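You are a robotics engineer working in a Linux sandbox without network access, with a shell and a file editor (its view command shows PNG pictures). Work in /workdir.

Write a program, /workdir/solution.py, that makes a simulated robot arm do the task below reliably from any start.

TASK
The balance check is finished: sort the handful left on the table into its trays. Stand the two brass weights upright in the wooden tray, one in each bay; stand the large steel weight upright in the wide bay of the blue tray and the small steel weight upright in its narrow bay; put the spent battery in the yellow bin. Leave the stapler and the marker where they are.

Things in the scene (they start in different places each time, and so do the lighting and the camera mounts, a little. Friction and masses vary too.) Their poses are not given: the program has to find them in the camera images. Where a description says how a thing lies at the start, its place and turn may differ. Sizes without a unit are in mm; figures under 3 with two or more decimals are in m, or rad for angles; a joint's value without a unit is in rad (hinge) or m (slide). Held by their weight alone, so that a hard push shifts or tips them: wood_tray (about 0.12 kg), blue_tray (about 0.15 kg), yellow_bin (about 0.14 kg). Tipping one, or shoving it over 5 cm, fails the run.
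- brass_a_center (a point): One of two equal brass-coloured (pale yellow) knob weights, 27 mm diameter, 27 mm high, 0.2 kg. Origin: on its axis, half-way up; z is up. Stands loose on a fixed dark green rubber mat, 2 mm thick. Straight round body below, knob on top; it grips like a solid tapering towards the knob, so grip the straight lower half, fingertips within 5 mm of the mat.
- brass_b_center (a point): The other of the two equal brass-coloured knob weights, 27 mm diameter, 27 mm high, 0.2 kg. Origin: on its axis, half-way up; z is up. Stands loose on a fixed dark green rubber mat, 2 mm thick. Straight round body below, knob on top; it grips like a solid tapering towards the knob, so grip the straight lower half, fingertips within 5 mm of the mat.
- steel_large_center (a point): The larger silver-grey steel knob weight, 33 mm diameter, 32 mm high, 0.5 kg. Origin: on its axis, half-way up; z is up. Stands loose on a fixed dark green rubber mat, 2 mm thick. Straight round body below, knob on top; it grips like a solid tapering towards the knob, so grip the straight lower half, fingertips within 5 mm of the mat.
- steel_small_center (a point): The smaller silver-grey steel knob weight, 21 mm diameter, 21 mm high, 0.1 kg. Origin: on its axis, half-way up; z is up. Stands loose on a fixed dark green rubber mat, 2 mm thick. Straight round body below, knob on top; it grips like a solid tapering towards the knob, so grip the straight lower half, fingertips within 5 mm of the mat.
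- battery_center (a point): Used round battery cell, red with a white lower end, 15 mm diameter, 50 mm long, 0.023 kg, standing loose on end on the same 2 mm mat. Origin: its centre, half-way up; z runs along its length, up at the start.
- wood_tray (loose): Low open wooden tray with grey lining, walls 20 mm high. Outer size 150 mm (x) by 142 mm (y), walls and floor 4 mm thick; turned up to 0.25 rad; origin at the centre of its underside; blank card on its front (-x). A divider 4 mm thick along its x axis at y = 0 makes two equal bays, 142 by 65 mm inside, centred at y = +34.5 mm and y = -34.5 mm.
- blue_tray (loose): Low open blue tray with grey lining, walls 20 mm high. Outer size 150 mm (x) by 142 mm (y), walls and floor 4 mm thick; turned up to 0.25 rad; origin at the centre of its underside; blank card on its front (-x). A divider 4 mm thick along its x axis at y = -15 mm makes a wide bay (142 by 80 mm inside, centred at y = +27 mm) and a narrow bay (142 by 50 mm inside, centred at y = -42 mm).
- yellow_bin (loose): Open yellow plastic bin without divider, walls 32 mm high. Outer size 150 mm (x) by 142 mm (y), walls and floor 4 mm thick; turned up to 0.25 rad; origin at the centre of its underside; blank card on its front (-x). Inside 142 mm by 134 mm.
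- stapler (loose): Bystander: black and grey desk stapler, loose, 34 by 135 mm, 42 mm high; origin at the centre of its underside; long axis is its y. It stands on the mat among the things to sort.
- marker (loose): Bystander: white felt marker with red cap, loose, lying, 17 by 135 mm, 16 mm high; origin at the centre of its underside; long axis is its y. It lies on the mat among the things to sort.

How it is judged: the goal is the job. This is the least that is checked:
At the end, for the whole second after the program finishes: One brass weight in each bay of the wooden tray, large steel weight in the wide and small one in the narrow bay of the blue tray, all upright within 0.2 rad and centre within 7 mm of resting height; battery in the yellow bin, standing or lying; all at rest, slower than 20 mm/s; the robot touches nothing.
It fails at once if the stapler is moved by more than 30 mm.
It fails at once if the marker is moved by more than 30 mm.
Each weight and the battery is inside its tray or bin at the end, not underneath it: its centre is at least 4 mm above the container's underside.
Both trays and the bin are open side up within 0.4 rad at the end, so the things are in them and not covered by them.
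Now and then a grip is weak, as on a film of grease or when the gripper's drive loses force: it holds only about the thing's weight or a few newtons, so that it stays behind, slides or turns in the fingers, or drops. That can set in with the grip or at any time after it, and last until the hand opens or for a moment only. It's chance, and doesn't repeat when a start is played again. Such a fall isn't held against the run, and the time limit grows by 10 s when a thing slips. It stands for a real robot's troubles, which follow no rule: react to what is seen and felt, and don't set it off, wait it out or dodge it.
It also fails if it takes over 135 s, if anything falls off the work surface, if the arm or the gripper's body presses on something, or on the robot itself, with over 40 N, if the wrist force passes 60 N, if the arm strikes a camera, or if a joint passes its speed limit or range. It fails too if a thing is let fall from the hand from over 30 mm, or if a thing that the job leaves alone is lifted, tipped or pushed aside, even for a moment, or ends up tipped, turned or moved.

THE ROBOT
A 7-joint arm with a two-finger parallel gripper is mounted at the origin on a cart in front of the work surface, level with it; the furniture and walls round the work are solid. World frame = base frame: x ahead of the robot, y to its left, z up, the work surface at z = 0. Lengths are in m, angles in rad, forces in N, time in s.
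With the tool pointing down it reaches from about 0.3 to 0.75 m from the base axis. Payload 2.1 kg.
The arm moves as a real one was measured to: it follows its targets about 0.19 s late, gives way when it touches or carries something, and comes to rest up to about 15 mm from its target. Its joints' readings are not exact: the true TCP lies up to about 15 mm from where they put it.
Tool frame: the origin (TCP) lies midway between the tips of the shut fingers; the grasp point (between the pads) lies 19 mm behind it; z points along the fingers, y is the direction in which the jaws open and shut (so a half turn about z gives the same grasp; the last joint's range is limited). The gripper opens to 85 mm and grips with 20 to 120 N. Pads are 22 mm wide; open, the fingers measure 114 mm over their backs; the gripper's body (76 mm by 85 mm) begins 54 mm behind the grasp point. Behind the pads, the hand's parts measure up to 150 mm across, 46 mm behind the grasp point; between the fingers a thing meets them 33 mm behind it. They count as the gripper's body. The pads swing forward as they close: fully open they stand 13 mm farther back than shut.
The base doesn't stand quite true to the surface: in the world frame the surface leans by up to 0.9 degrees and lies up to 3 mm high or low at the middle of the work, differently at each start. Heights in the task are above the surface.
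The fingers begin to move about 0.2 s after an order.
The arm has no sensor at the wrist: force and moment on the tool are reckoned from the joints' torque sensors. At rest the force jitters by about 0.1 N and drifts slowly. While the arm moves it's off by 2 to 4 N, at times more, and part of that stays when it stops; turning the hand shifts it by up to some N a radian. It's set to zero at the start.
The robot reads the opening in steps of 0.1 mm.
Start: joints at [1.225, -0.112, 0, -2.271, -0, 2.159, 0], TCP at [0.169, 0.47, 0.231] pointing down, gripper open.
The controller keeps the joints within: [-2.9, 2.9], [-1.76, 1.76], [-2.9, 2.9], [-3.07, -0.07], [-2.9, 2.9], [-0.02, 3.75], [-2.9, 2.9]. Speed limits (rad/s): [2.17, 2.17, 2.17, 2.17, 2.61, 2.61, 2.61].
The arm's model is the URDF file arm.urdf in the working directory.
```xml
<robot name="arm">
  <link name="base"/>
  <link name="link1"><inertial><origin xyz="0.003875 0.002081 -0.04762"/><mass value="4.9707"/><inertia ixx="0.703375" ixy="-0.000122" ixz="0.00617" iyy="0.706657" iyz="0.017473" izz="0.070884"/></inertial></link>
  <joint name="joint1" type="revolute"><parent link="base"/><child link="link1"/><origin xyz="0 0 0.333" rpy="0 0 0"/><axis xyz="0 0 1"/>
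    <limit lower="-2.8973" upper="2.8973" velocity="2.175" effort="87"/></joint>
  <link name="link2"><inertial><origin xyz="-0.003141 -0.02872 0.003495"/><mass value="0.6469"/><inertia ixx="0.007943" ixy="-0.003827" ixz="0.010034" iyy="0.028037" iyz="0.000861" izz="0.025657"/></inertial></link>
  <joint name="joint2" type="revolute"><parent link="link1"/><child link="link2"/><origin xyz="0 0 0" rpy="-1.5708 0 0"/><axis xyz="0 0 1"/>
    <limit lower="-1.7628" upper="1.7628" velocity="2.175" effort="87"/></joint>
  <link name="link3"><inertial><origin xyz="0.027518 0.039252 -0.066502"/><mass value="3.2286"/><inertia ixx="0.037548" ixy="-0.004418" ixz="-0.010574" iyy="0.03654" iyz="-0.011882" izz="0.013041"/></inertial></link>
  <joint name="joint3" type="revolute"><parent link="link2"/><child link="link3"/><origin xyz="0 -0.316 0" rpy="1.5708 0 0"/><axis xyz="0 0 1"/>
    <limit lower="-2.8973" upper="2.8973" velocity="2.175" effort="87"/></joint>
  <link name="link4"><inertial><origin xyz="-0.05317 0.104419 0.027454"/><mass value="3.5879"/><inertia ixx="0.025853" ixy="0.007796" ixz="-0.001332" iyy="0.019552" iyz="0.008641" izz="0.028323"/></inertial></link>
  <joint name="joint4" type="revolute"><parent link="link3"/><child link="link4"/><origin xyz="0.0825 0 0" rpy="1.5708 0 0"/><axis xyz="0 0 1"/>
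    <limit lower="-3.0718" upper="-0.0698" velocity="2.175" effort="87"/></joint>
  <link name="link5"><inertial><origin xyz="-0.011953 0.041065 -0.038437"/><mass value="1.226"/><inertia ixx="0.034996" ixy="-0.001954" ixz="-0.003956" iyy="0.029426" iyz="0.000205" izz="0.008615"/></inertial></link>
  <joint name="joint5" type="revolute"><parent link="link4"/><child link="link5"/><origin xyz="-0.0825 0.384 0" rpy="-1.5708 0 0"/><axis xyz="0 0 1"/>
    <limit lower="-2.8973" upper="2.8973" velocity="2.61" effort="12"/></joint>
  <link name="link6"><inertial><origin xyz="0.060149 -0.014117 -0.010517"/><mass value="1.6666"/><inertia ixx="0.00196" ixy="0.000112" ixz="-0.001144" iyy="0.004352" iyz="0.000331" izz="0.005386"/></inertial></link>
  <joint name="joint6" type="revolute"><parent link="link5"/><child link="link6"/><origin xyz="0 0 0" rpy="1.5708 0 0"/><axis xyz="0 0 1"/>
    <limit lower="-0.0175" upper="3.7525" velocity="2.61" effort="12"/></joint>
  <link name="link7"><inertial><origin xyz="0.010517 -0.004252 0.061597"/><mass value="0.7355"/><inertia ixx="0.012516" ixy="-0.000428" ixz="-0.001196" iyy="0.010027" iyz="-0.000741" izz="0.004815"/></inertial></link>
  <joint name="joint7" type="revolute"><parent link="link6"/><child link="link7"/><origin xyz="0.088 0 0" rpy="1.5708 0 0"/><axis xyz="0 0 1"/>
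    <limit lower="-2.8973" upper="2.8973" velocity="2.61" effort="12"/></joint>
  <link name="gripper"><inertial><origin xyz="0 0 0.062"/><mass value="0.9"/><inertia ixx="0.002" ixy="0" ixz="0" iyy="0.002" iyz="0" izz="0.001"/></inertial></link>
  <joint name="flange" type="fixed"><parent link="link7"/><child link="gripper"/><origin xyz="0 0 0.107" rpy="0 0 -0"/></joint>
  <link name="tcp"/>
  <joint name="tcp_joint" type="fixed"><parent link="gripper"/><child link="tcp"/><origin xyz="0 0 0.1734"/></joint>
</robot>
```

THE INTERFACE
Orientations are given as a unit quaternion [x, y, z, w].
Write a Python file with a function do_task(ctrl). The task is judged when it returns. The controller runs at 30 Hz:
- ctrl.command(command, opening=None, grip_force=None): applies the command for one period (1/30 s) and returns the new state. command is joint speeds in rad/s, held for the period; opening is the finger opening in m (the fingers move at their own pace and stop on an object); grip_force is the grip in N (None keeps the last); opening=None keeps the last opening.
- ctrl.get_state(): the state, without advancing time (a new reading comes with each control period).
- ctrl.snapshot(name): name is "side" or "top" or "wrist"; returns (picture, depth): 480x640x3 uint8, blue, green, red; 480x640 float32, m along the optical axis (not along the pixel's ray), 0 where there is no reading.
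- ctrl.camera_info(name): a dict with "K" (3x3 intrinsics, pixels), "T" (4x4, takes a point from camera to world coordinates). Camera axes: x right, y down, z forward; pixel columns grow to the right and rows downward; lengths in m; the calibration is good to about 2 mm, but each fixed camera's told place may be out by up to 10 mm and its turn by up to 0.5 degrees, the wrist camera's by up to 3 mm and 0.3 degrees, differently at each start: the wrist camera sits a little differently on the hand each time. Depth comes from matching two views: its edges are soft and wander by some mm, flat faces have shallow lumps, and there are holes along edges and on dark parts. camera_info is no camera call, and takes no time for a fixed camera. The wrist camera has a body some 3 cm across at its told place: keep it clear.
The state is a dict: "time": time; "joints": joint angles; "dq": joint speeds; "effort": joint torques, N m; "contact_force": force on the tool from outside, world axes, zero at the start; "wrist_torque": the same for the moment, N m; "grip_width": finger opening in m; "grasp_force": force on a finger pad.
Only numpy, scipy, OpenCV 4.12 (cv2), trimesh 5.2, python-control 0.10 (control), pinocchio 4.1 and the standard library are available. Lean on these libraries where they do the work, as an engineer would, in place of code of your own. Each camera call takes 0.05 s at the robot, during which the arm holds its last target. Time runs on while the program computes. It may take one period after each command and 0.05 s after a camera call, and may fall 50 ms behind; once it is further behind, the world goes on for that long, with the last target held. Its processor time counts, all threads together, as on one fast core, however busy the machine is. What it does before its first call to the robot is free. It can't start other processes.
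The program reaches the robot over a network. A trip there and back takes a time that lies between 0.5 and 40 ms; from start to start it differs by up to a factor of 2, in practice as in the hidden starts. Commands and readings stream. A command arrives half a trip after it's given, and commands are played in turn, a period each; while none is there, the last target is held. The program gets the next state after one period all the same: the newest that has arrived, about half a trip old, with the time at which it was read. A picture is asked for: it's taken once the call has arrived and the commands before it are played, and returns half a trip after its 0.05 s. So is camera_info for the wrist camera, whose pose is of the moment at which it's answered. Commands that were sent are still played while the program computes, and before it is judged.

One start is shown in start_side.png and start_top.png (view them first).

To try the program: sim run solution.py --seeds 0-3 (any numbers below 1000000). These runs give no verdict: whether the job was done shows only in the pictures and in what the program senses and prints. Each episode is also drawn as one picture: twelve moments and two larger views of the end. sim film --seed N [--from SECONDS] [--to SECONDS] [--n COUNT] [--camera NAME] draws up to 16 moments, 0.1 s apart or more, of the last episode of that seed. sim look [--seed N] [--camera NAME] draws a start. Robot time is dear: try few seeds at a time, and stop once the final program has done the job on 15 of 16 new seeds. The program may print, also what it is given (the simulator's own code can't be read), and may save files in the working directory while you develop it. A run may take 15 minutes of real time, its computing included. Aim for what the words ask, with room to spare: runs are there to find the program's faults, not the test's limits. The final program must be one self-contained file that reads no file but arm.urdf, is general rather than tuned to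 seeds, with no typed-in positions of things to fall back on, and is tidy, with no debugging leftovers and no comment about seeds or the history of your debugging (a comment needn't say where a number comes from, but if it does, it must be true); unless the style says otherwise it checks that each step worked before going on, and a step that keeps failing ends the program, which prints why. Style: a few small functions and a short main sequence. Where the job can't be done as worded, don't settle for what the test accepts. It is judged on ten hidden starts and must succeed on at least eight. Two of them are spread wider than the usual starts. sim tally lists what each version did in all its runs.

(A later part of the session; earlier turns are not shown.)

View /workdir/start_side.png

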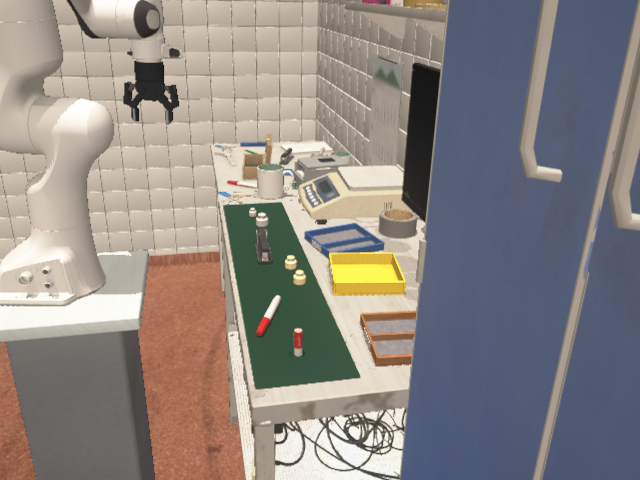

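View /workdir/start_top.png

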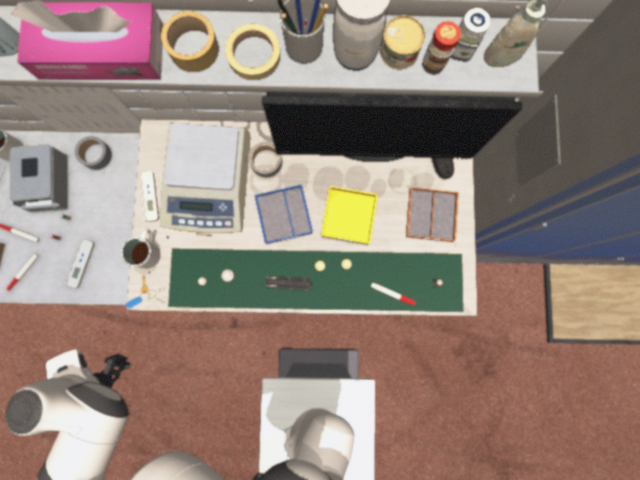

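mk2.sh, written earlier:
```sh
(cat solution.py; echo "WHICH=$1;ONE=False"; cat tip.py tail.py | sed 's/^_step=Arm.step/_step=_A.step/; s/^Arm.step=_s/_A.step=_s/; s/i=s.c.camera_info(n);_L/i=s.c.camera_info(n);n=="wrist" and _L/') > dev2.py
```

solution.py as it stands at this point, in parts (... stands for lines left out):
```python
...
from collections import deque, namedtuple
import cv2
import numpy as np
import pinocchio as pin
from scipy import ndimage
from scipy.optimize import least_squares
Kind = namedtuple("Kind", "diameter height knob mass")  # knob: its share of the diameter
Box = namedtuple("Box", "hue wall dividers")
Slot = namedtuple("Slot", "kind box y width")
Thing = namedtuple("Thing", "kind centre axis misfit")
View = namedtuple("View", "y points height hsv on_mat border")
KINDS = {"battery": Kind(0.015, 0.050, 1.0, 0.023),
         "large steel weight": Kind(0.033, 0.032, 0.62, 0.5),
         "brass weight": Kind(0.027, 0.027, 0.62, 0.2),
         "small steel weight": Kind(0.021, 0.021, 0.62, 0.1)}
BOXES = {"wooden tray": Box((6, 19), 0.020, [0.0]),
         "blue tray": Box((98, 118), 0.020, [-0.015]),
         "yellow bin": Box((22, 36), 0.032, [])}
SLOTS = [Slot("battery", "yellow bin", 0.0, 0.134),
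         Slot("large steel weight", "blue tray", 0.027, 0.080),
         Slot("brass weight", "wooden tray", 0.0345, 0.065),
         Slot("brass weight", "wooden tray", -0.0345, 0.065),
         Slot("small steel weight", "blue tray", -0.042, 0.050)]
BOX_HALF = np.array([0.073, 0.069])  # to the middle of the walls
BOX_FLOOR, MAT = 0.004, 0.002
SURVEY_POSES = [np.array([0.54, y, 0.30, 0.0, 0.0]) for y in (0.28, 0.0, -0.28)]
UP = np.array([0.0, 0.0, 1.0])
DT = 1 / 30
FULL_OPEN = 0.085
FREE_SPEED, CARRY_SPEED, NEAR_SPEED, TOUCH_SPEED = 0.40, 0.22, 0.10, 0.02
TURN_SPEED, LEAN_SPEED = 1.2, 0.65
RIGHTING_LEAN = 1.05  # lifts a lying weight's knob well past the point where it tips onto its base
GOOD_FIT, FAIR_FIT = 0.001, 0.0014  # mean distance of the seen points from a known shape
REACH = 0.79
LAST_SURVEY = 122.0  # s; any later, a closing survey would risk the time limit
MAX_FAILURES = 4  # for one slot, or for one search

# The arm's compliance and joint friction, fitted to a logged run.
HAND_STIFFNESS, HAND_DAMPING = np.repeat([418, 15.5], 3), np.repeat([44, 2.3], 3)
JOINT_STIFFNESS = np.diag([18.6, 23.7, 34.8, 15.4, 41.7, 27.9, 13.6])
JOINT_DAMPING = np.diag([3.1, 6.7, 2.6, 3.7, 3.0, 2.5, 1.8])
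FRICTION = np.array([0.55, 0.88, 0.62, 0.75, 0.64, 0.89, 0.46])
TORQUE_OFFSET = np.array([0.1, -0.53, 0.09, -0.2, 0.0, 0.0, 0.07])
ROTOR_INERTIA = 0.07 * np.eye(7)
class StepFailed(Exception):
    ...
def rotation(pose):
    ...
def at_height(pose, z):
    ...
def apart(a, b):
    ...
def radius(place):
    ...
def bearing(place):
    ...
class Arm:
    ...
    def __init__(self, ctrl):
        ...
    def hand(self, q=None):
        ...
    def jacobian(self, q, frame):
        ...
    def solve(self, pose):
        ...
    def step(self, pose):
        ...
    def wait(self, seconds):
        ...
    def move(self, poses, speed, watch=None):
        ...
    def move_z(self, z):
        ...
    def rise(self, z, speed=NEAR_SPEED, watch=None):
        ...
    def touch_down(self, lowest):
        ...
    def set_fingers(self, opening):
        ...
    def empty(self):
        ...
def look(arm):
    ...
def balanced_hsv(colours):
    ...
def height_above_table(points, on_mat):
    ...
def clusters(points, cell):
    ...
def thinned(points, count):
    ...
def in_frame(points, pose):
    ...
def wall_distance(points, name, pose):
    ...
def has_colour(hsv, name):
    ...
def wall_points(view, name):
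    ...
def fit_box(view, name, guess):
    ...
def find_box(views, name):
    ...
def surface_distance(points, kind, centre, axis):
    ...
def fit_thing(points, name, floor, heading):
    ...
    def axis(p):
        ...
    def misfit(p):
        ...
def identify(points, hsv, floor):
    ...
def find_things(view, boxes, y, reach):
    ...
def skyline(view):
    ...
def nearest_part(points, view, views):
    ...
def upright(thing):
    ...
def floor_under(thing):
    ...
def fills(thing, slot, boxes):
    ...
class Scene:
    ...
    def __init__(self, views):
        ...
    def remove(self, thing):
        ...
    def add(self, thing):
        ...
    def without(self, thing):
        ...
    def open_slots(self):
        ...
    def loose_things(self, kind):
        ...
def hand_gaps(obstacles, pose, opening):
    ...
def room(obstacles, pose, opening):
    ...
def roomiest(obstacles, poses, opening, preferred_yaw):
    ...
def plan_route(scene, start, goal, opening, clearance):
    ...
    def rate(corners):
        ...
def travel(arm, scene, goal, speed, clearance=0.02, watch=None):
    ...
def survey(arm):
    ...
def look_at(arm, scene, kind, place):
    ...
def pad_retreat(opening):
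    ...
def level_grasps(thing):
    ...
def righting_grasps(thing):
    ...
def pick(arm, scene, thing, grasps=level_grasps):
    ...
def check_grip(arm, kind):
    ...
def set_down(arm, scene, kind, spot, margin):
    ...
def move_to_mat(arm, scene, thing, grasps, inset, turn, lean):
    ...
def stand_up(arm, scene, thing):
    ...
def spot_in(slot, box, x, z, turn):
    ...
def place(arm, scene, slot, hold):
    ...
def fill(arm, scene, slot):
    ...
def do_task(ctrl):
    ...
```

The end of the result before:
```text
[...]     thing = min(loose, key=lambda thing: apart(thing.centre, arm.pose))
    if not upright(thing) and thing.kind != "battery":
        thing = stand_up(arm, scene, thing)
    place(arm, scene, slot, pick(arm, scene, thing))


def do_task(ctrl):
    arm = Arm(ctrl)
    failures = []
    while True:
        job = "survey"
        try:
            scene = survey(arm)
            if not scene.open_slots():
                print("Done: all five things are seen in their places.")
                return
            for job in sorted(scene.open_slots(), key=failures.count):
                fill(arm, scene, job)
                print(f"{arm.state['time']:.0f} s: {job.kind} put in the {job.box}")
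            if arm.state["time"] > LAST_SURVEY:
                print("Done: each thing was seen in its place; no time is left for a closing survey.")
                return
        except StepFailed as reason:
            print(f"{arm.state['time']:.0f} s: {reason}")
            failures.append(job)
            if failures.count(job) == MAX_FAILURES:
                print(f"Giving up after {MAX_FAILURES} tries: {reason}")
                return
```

```bash
cd /workdir; sed -i 's/# for one slot, or for one search/# for one slot, or for the survey/' solution.py; sim run solution.py --seeds 100-103
```

```text
seed 100: ran (77.88 s, 0.66 s of it while the program computed)
  peaks (forces smoothed over 0.04 s; joint_speed as a share of its limit): {'wrist_N': 9.04, 'joint_speed': 0.5}
  printed:
    20 s: battery put in the yellow bin
    32 s: large steel weight put in the blue tray
    44 s: brass weight put in the wooden tray
    57 s: brass weight put in the wooden tray
    69 s: small steel weight put in the blue tray
    Done: all five things are seen in their places.
seed 101: ran (96.02 s, 0.74 s of it while the program computed)
  peaks (forces smoothed over 0.04 s; joint_speed as a share of its limit): {'wrist_N': 8.77, 'joint_speed': 0.61}
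  printed:
    20 s: battery put in the yellow bin
    32 s: large steel weight put in the blue tray
    46 s: brass weight put in the wooden tray
    59 s: brass weight put in the wooden tray
    67 s: the small steel weight slipped out of the hand
    88 s: small steel weight put in the blue tray
    Done: all five things are seen in their places.
seed 102: ran (79.54 s, 0.72 s of it while the program computed)
  peaks (forces smoothed over 0.04 s; joint_speed as a share of its limit): {'wrist_N': 10.56, 'joint_speed': 0.52}
  printed:
    19 s: battery put in the yellow bin
    30 s: large steel weight put in the blue tray
    43 s: brass weight put in the wooden tray
    58 s: brass weight put in the wooden tray
    71 s: small steel weight put in the blue tray
    Done: all five things are seen in their places.
seed 103: ran (80.2 s, 0.55 s of it while the program computed)
  peaks (forces smoothed over 0.04 s; joint_speed as a share of its limit): {'wrist_N': 8.38, 'joint_speed': 0.58}
  printed:
    19 s: battery put in the yellow bin
    33 s: large steel weight put in the blue tray
    45 s: brass weight put in the wooden tray
    59 s: brass weight put in the wooden tray
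    72 s: small steel weight put in the blue tray
    Done: all five things are seen in their places.
seed 100 drawn, picture: /workdir/pics/film_18_100.png
seed 101 drawn, picture: /workdir/pics/film_18_101.png
seed 102 drawn, picture: /workdir/pics/film_18_102.png
seed 103 drawn, picture: /workdir/pics/film_18_103.png
4 run
```

```bash
cd /workdir; sim run solution.py --seeds 104-107; cat > ends.py <<'E'
import sys,glob,cv2,numpy as np,os
R=[]
for s in sys.argv[1:]:
    f=max(glob.glob(f'pics/film_*_{s}.png'),key=os.path.getmtime);im=cv2.imread(f)
    look=os.popen(f'sim look --seed {s} --camera top').read().split()[-1];st=cv2.imread(look)
    en=cv2.resize(im[675:,600:],(640,480));c=lambda a:cv2.resize(a[140:325,130:520],None,fx=1.25,fy=1.25)
    r=np.hstack([c(st),c(en)]);r=np.hstack([r,cv2.resize(im[675:1000,:600],(426,r.shape[0]))]);R.append(cv2.putText(r,s,(5,25),0,.8,(255,0,255),2))
cv2.imwrite('m.png',np.vstack(R))
E
python ends.py 100 101 102 103 104 105 106 107
```

View /workdir/m.png

```text
seed 104: ran (80.45 s, 0.65 s of it while the program computed)
  peaks (forces smoothed over 0.04 s; joint_speed as a share of its limit): {'wrist_N': 9.47, 'joint_speed': 0.53}
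  printed:
    20 s: battery put in the yellow bin
    33 s: large steel weight put in the blue tray
    46 s: brass weight put in the wooden tray
    59 s: brass weight put in the wooden tray
    72 s: small steel weight put in the blue tray
    Done: all five things are seen in their places.
seed 105: ran (83.45 s, 0.72 s of it while the program computed)
  peaks (forces smoothed over 0.04 s; joint_speed as a share of its limit): {'wrist_N': 9.83, 'joint_speed': 0.63}
  printed:
    18 s: battery put in the yellow bin
    33 s: large steel weight put in the blue tray
    46 s: brass weight put in the wooden tray
    60 s: brass weight put in the wooden tray
    75 s: small steel weight put in the blue tray
    Done: all five things are seen in their places.
seed 106: ran (80.1 s, 0.68 s of it while the program computed)
  peaks (forces smoothed over 0.04 s; joint_speed as a share of its limit): {'wrist_N': 9.23, 'joint_speed': 0.57}
  printed:
    19 s: battery put in the yellow bin
    32 s: large steel weight put in the blue tray
    46 s: brass weight put in the wooden tray
    59 s: brass weight put in the wooden tray
    72 s: small steel weight put in the blue tray
    Done: all five things are seen in their places.
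seed 107: ran (92.4 s, 0.91 s of it while the program computed)
  peaks (forces smoothed over 0.04 s; joint_speed as a share of its limit): {'wrist_N': 10.76, 'joint_speed': 0.51}
  printed:
    19 s: battery put in the yellow bin
    31 s: large steel weight put in the blue tray
    44 s: brass weight put in the wooden tray
    50 s: the brass weight slipped out of the hand
    72 s: small steel weight put in the blue tray
    84 s: brass weight put in the wooden tray
    Done: all five things are seen in their places.
seed 104 drawn, picture: /workdir/pics/film_22_104.png
seed 105 drawn, picture: /workdir/pics/film_22_105.png
seed 106 drawn, picture: /workdir/pics/film_22_106.png
seed 107 drawn, picture: /workdir/pics/film_22_107.png
4 run
```

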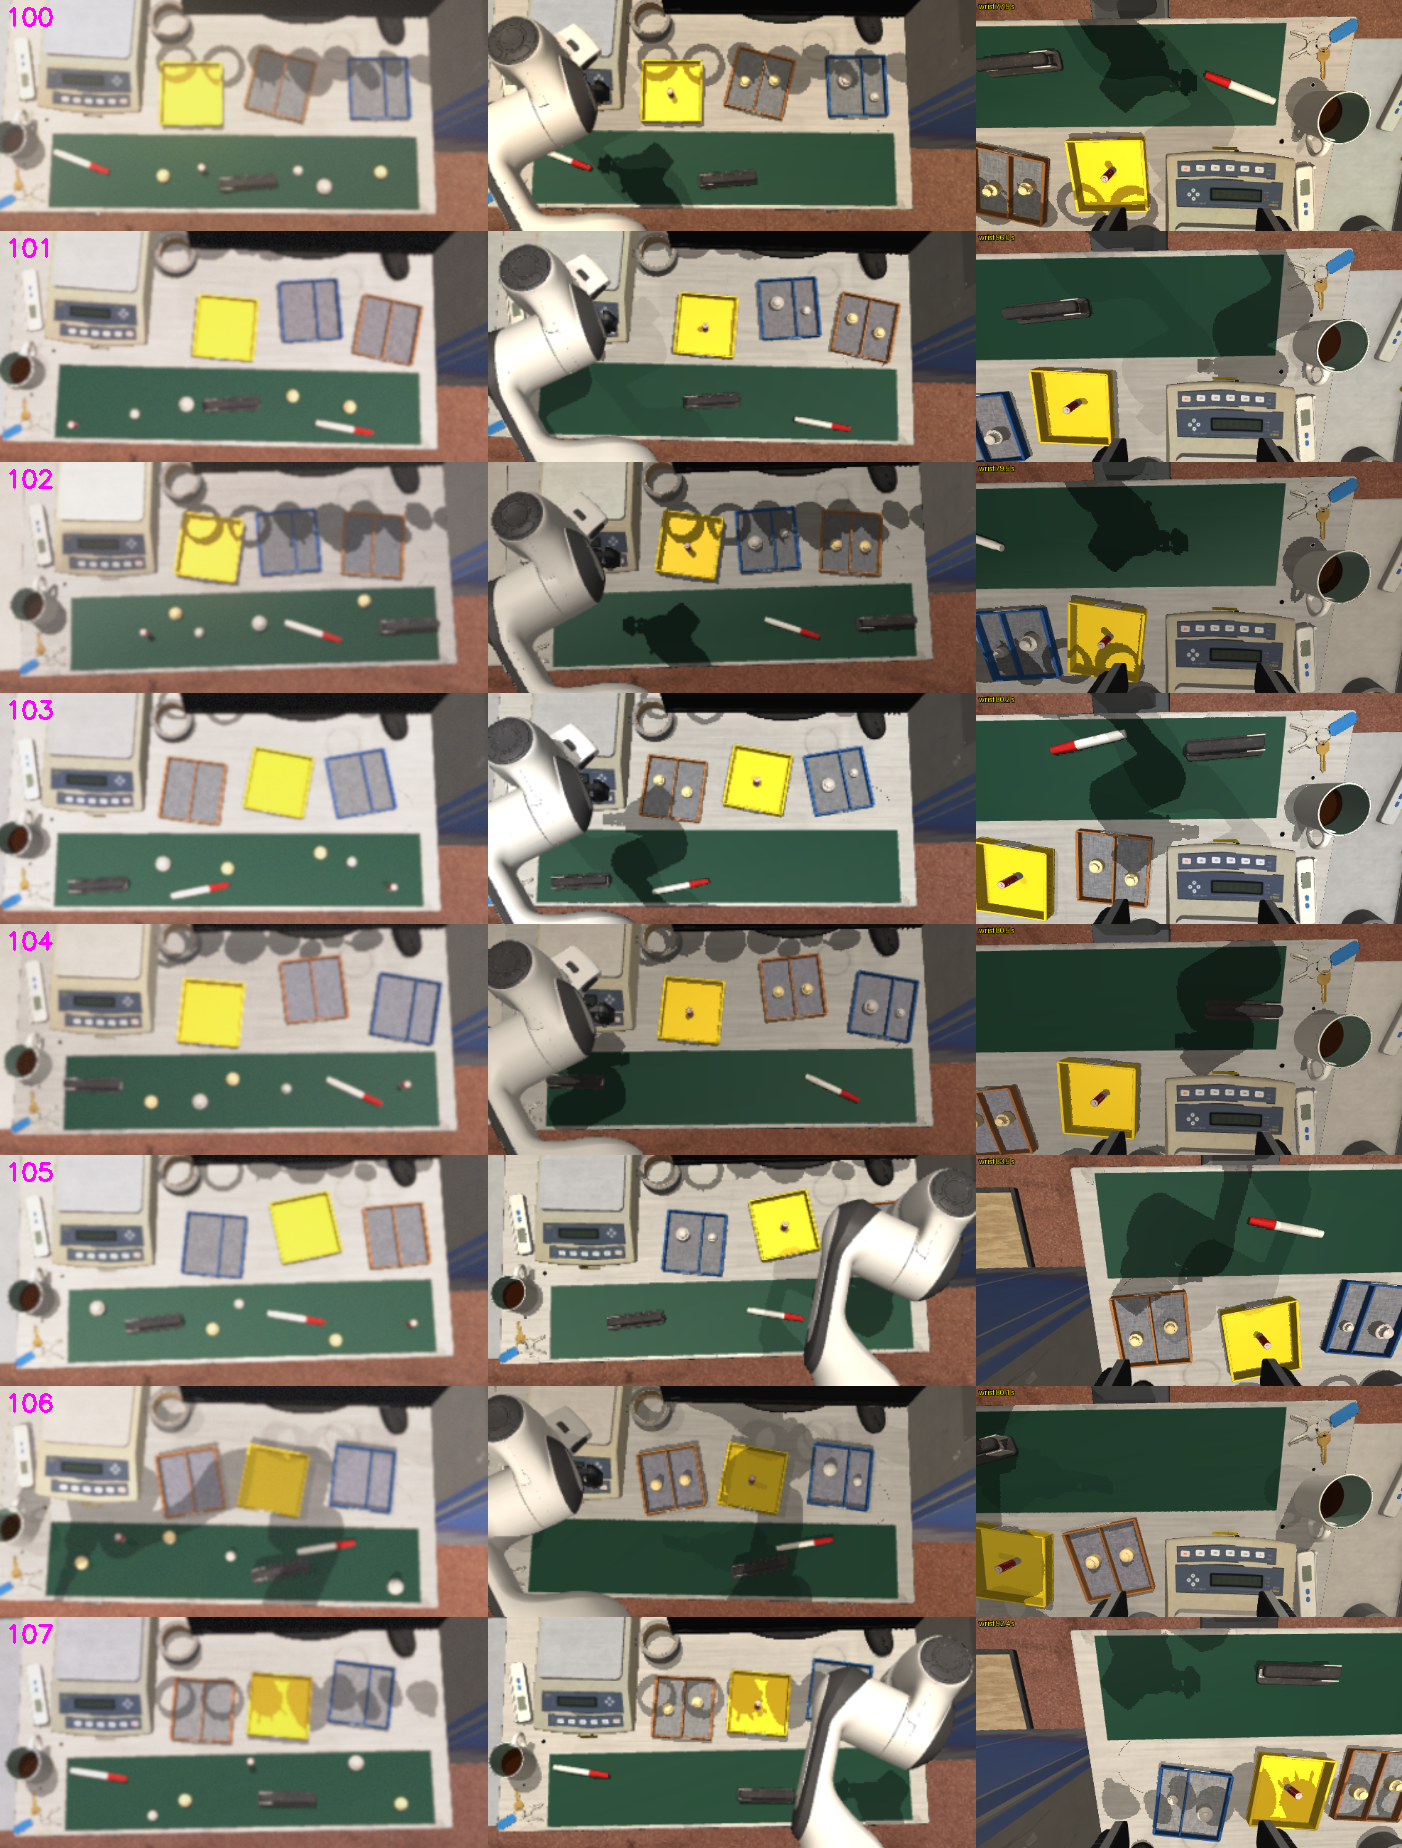

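```bash
cd /workdir; sim run solution.py --seeds 108-111 | grep -v -e "put in" -e drawn; sim run solution.py --seeds 112-115 | grep -v -e "put in" -e drawn; python ends.py 108 109 110 111 112 113 114 115
```

View /workdir/m.png

```text
seed 108: ran (94.61 s, 0.84 s of it while the program computed)
  peaks (forces smoothed over 0.04 s; joint_speed as a share of its limit): {'wrist_N': 9.21, 'joint_speed': 0.53}
  printed:
    28 s: the large steel weight slipped out of the hand
    Done: all five things are seen in their places.
seed 109: ran (83.45 s, 0.73 s of it while the program computed)
  peaks (forces smoothed over 0.04 s; joint_speed as a share of its limit): {'wrist_N': 7.82, 'joint_speed': 0.54}
  printed:
    Done: all five things are seen in their places.
seed 110: ran (92.6 s, 0.83 s of it while the program computed)
  peaks (forces smoothed over 0.04 s; joint_speed as a share of its limit): {'wrist_N': 8.45, 'joint_speed': 0.63}
  printed:
    64 s: the small steel weight slipped out of the hand
    Done: all five things are seen in their places.
seed 111: ran (80.77 s, 0.9 s of it while the program computed)
  peaks (forces smoothed over 0.04 s; joint_speed as a share of its limit): {'wrist_N': 9.12, 'joint_speed': 0.49}
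  printed:
    Done: all five things are seen in their places.
4 run
seed 112: ran (78.9 s, 0.51 s of it while the program computed)
  peaks (forces smoothed over 0.04 s; joint_speed as a share of its limit): {'wrist_N': 9.14, 'joint_speed': 0.5}
  printed:
    Done: all five things are seen in their places.
seed 113: ran (76.87 s, 0.76 s of it while the program computed)
  peaks (forces smoothed over 0.04 s; joint_speed as a share of its limit): {'wrist_N': 9.43, 'joint_speed': 0.53}
  printed:
    Done: all five things are seen in their places.
seed 114: ran (81.78 s, 0.67 s of it while the program computed)
  peaks (forces smoothed over 0.04 s; joint_speed as a share of its limit): {'wrist_N': 9.03, 'joint_speed': 0.64}
  printed:
    Done: all five things are seen in their places.
seed 115: ran (91.42 s, 0.82 s of it while the program computed)
  peaks (forces smoothed over 0.04 s; joint_speed as a share of its limit): {'wrist_N': 10.07, 'joint_speed': 0.62}
  printed:
    27 s: the large steel weight slipped out of the hand
    Done: all five things are seen in their places.
4 run
```

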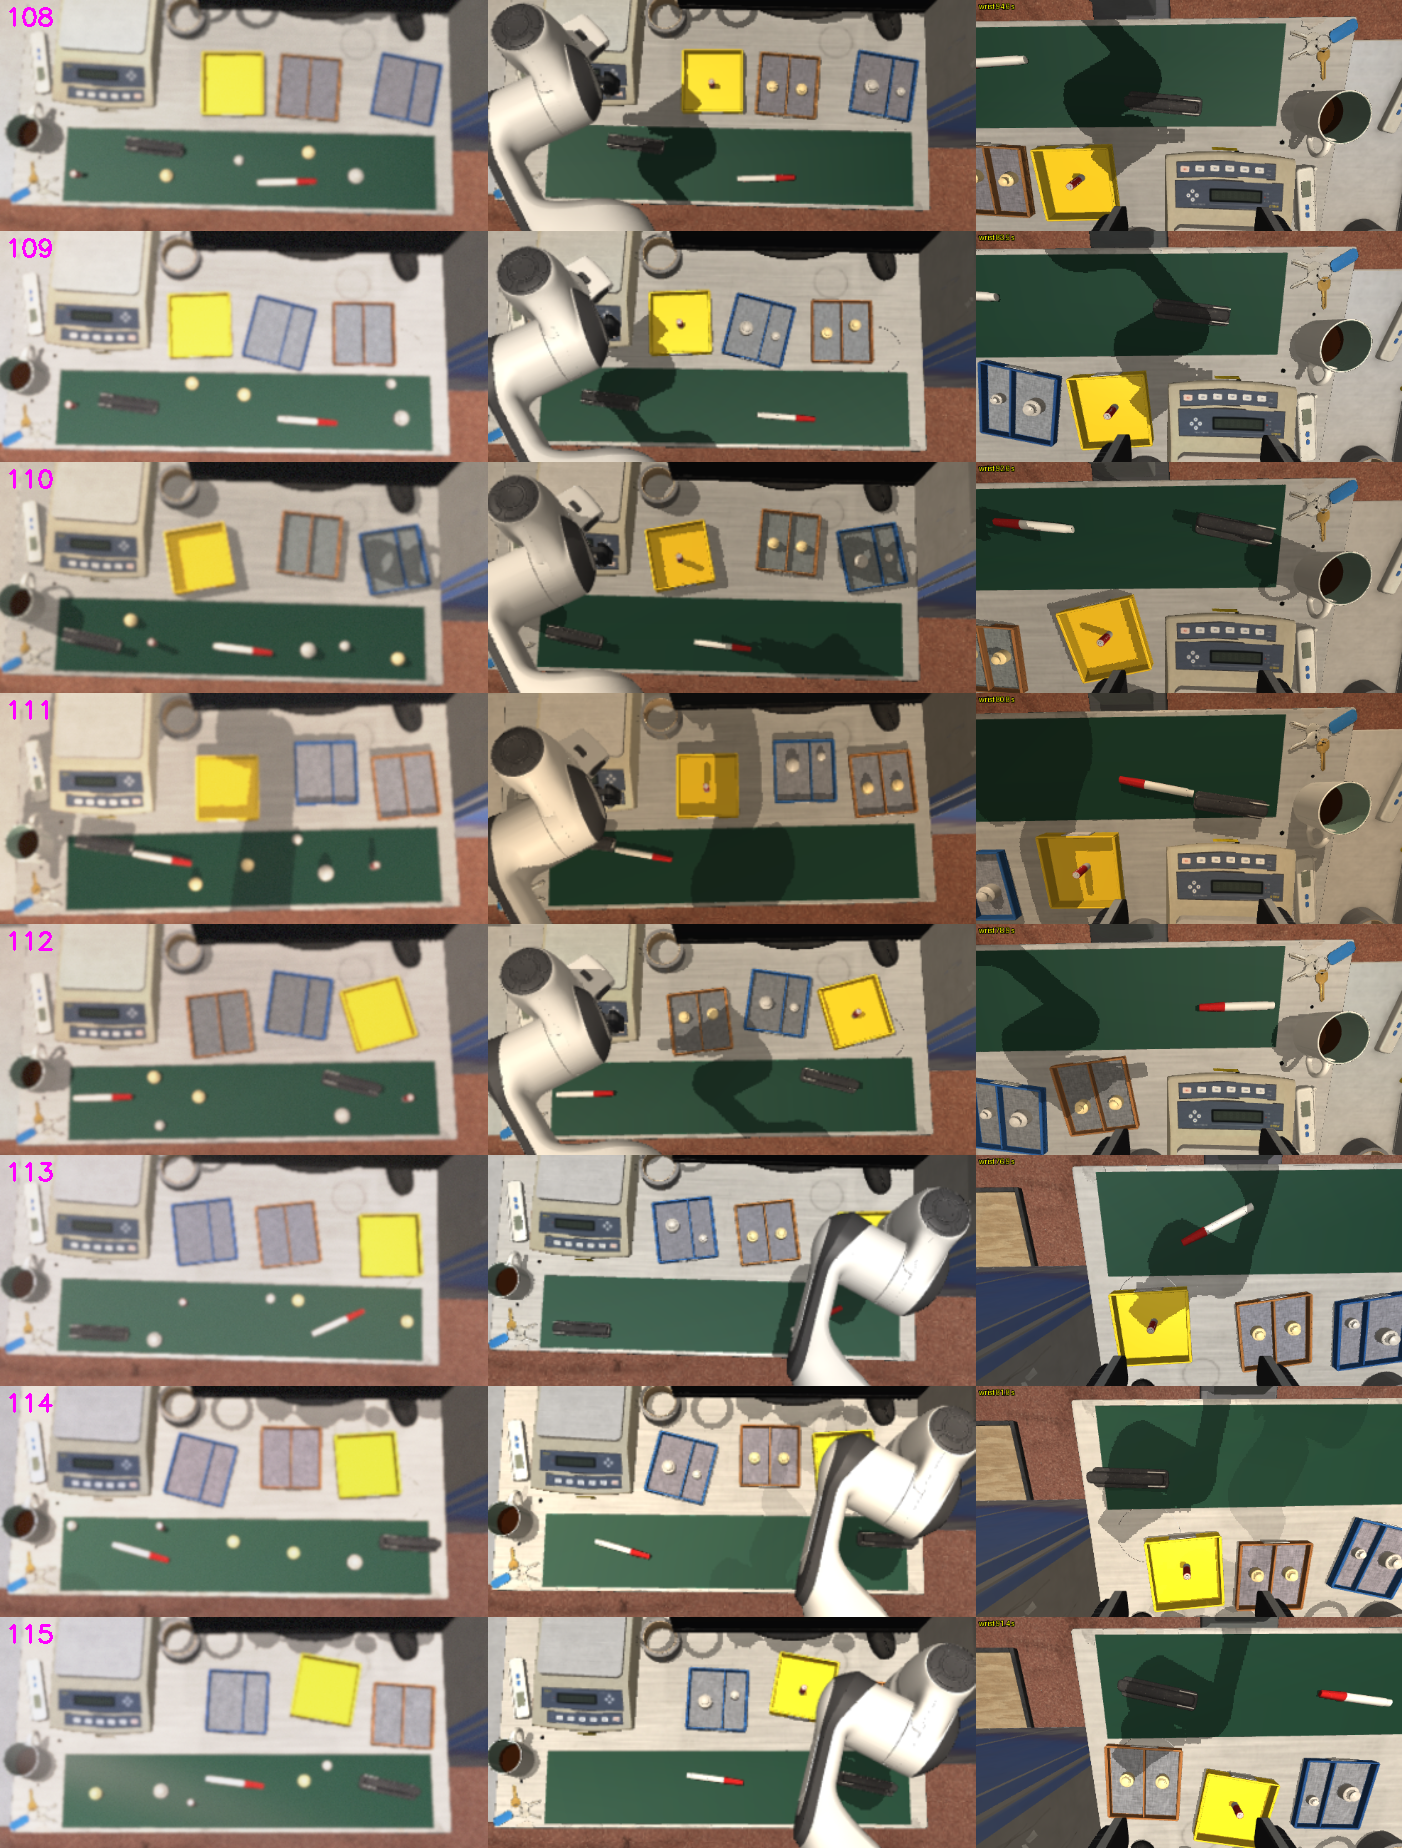

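```bash
cd /workdir; sim tally; mkdir -p dev; mv a[0-9]*.py p0.py p1.py v1.py v2.py dev.py dev2.py tail.py tip.py ld.py plot.py ends.py mk2.sh m*.png d dev/; rm -rf __pycache__; grep -n -i -e seed -e debug -e pickle -e "open(" solution.py; wc -l solution.py; ls
```

```text
version 1, p0.py: 2 runs, on seeds 0-1; peak wrist force 0 N, highest fall 0 mm, largest shift of a thing to be left alone 0 mm
version 2, p1.py: 1 runs, on seeds 0; peak wrist force 10 N, highest fall 0 mm, largest shift of a thing to be left alone 0 mm
version 3, dev.py: 1 runs, on seeds 0; peak wrist force 9 N, highest fall 0 mm, largest shift of a thing to be left alone 0 mm
version 4, dev.py: 4 runs, on seeds 1-4; peak wrist force 18 N, highest fall 0 mm, largest shift of a thing to be left alone 0 mm
version 5, dev.py: 3 runs, on seeds 1,5-6; peak wrist force 10 N, highest fall 0 mm, largest shift of a thing to be left alone 0 mm
version 6, dev2.py: 1 runs, on seeds 7; peak wrist force 10 N, highest fall 6 mm, largest shift of a thing to be left alone 0 mm
version 7, dev2.py: 1 runs, on seeds 7; peak wrist force 9 N, highest fall 1 mm, largest shift of a thing to be left alone 0 mm
version 8, dev2.py: 1 runs, on seeds 8; peak wrist force 11 N, highest fall 1 mm, largest shift of a thing to be left alone 0 mm
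version 9, solution.py as it stands: 16 runs, on seeds 100-115; peak wrist force 11 N, highest fall 0 mm, largest shift of a thing to be left alone 0 mm
656 solution.py
arm.urdf
dev
pics
solution.py
start_side.png
start_top.png
```

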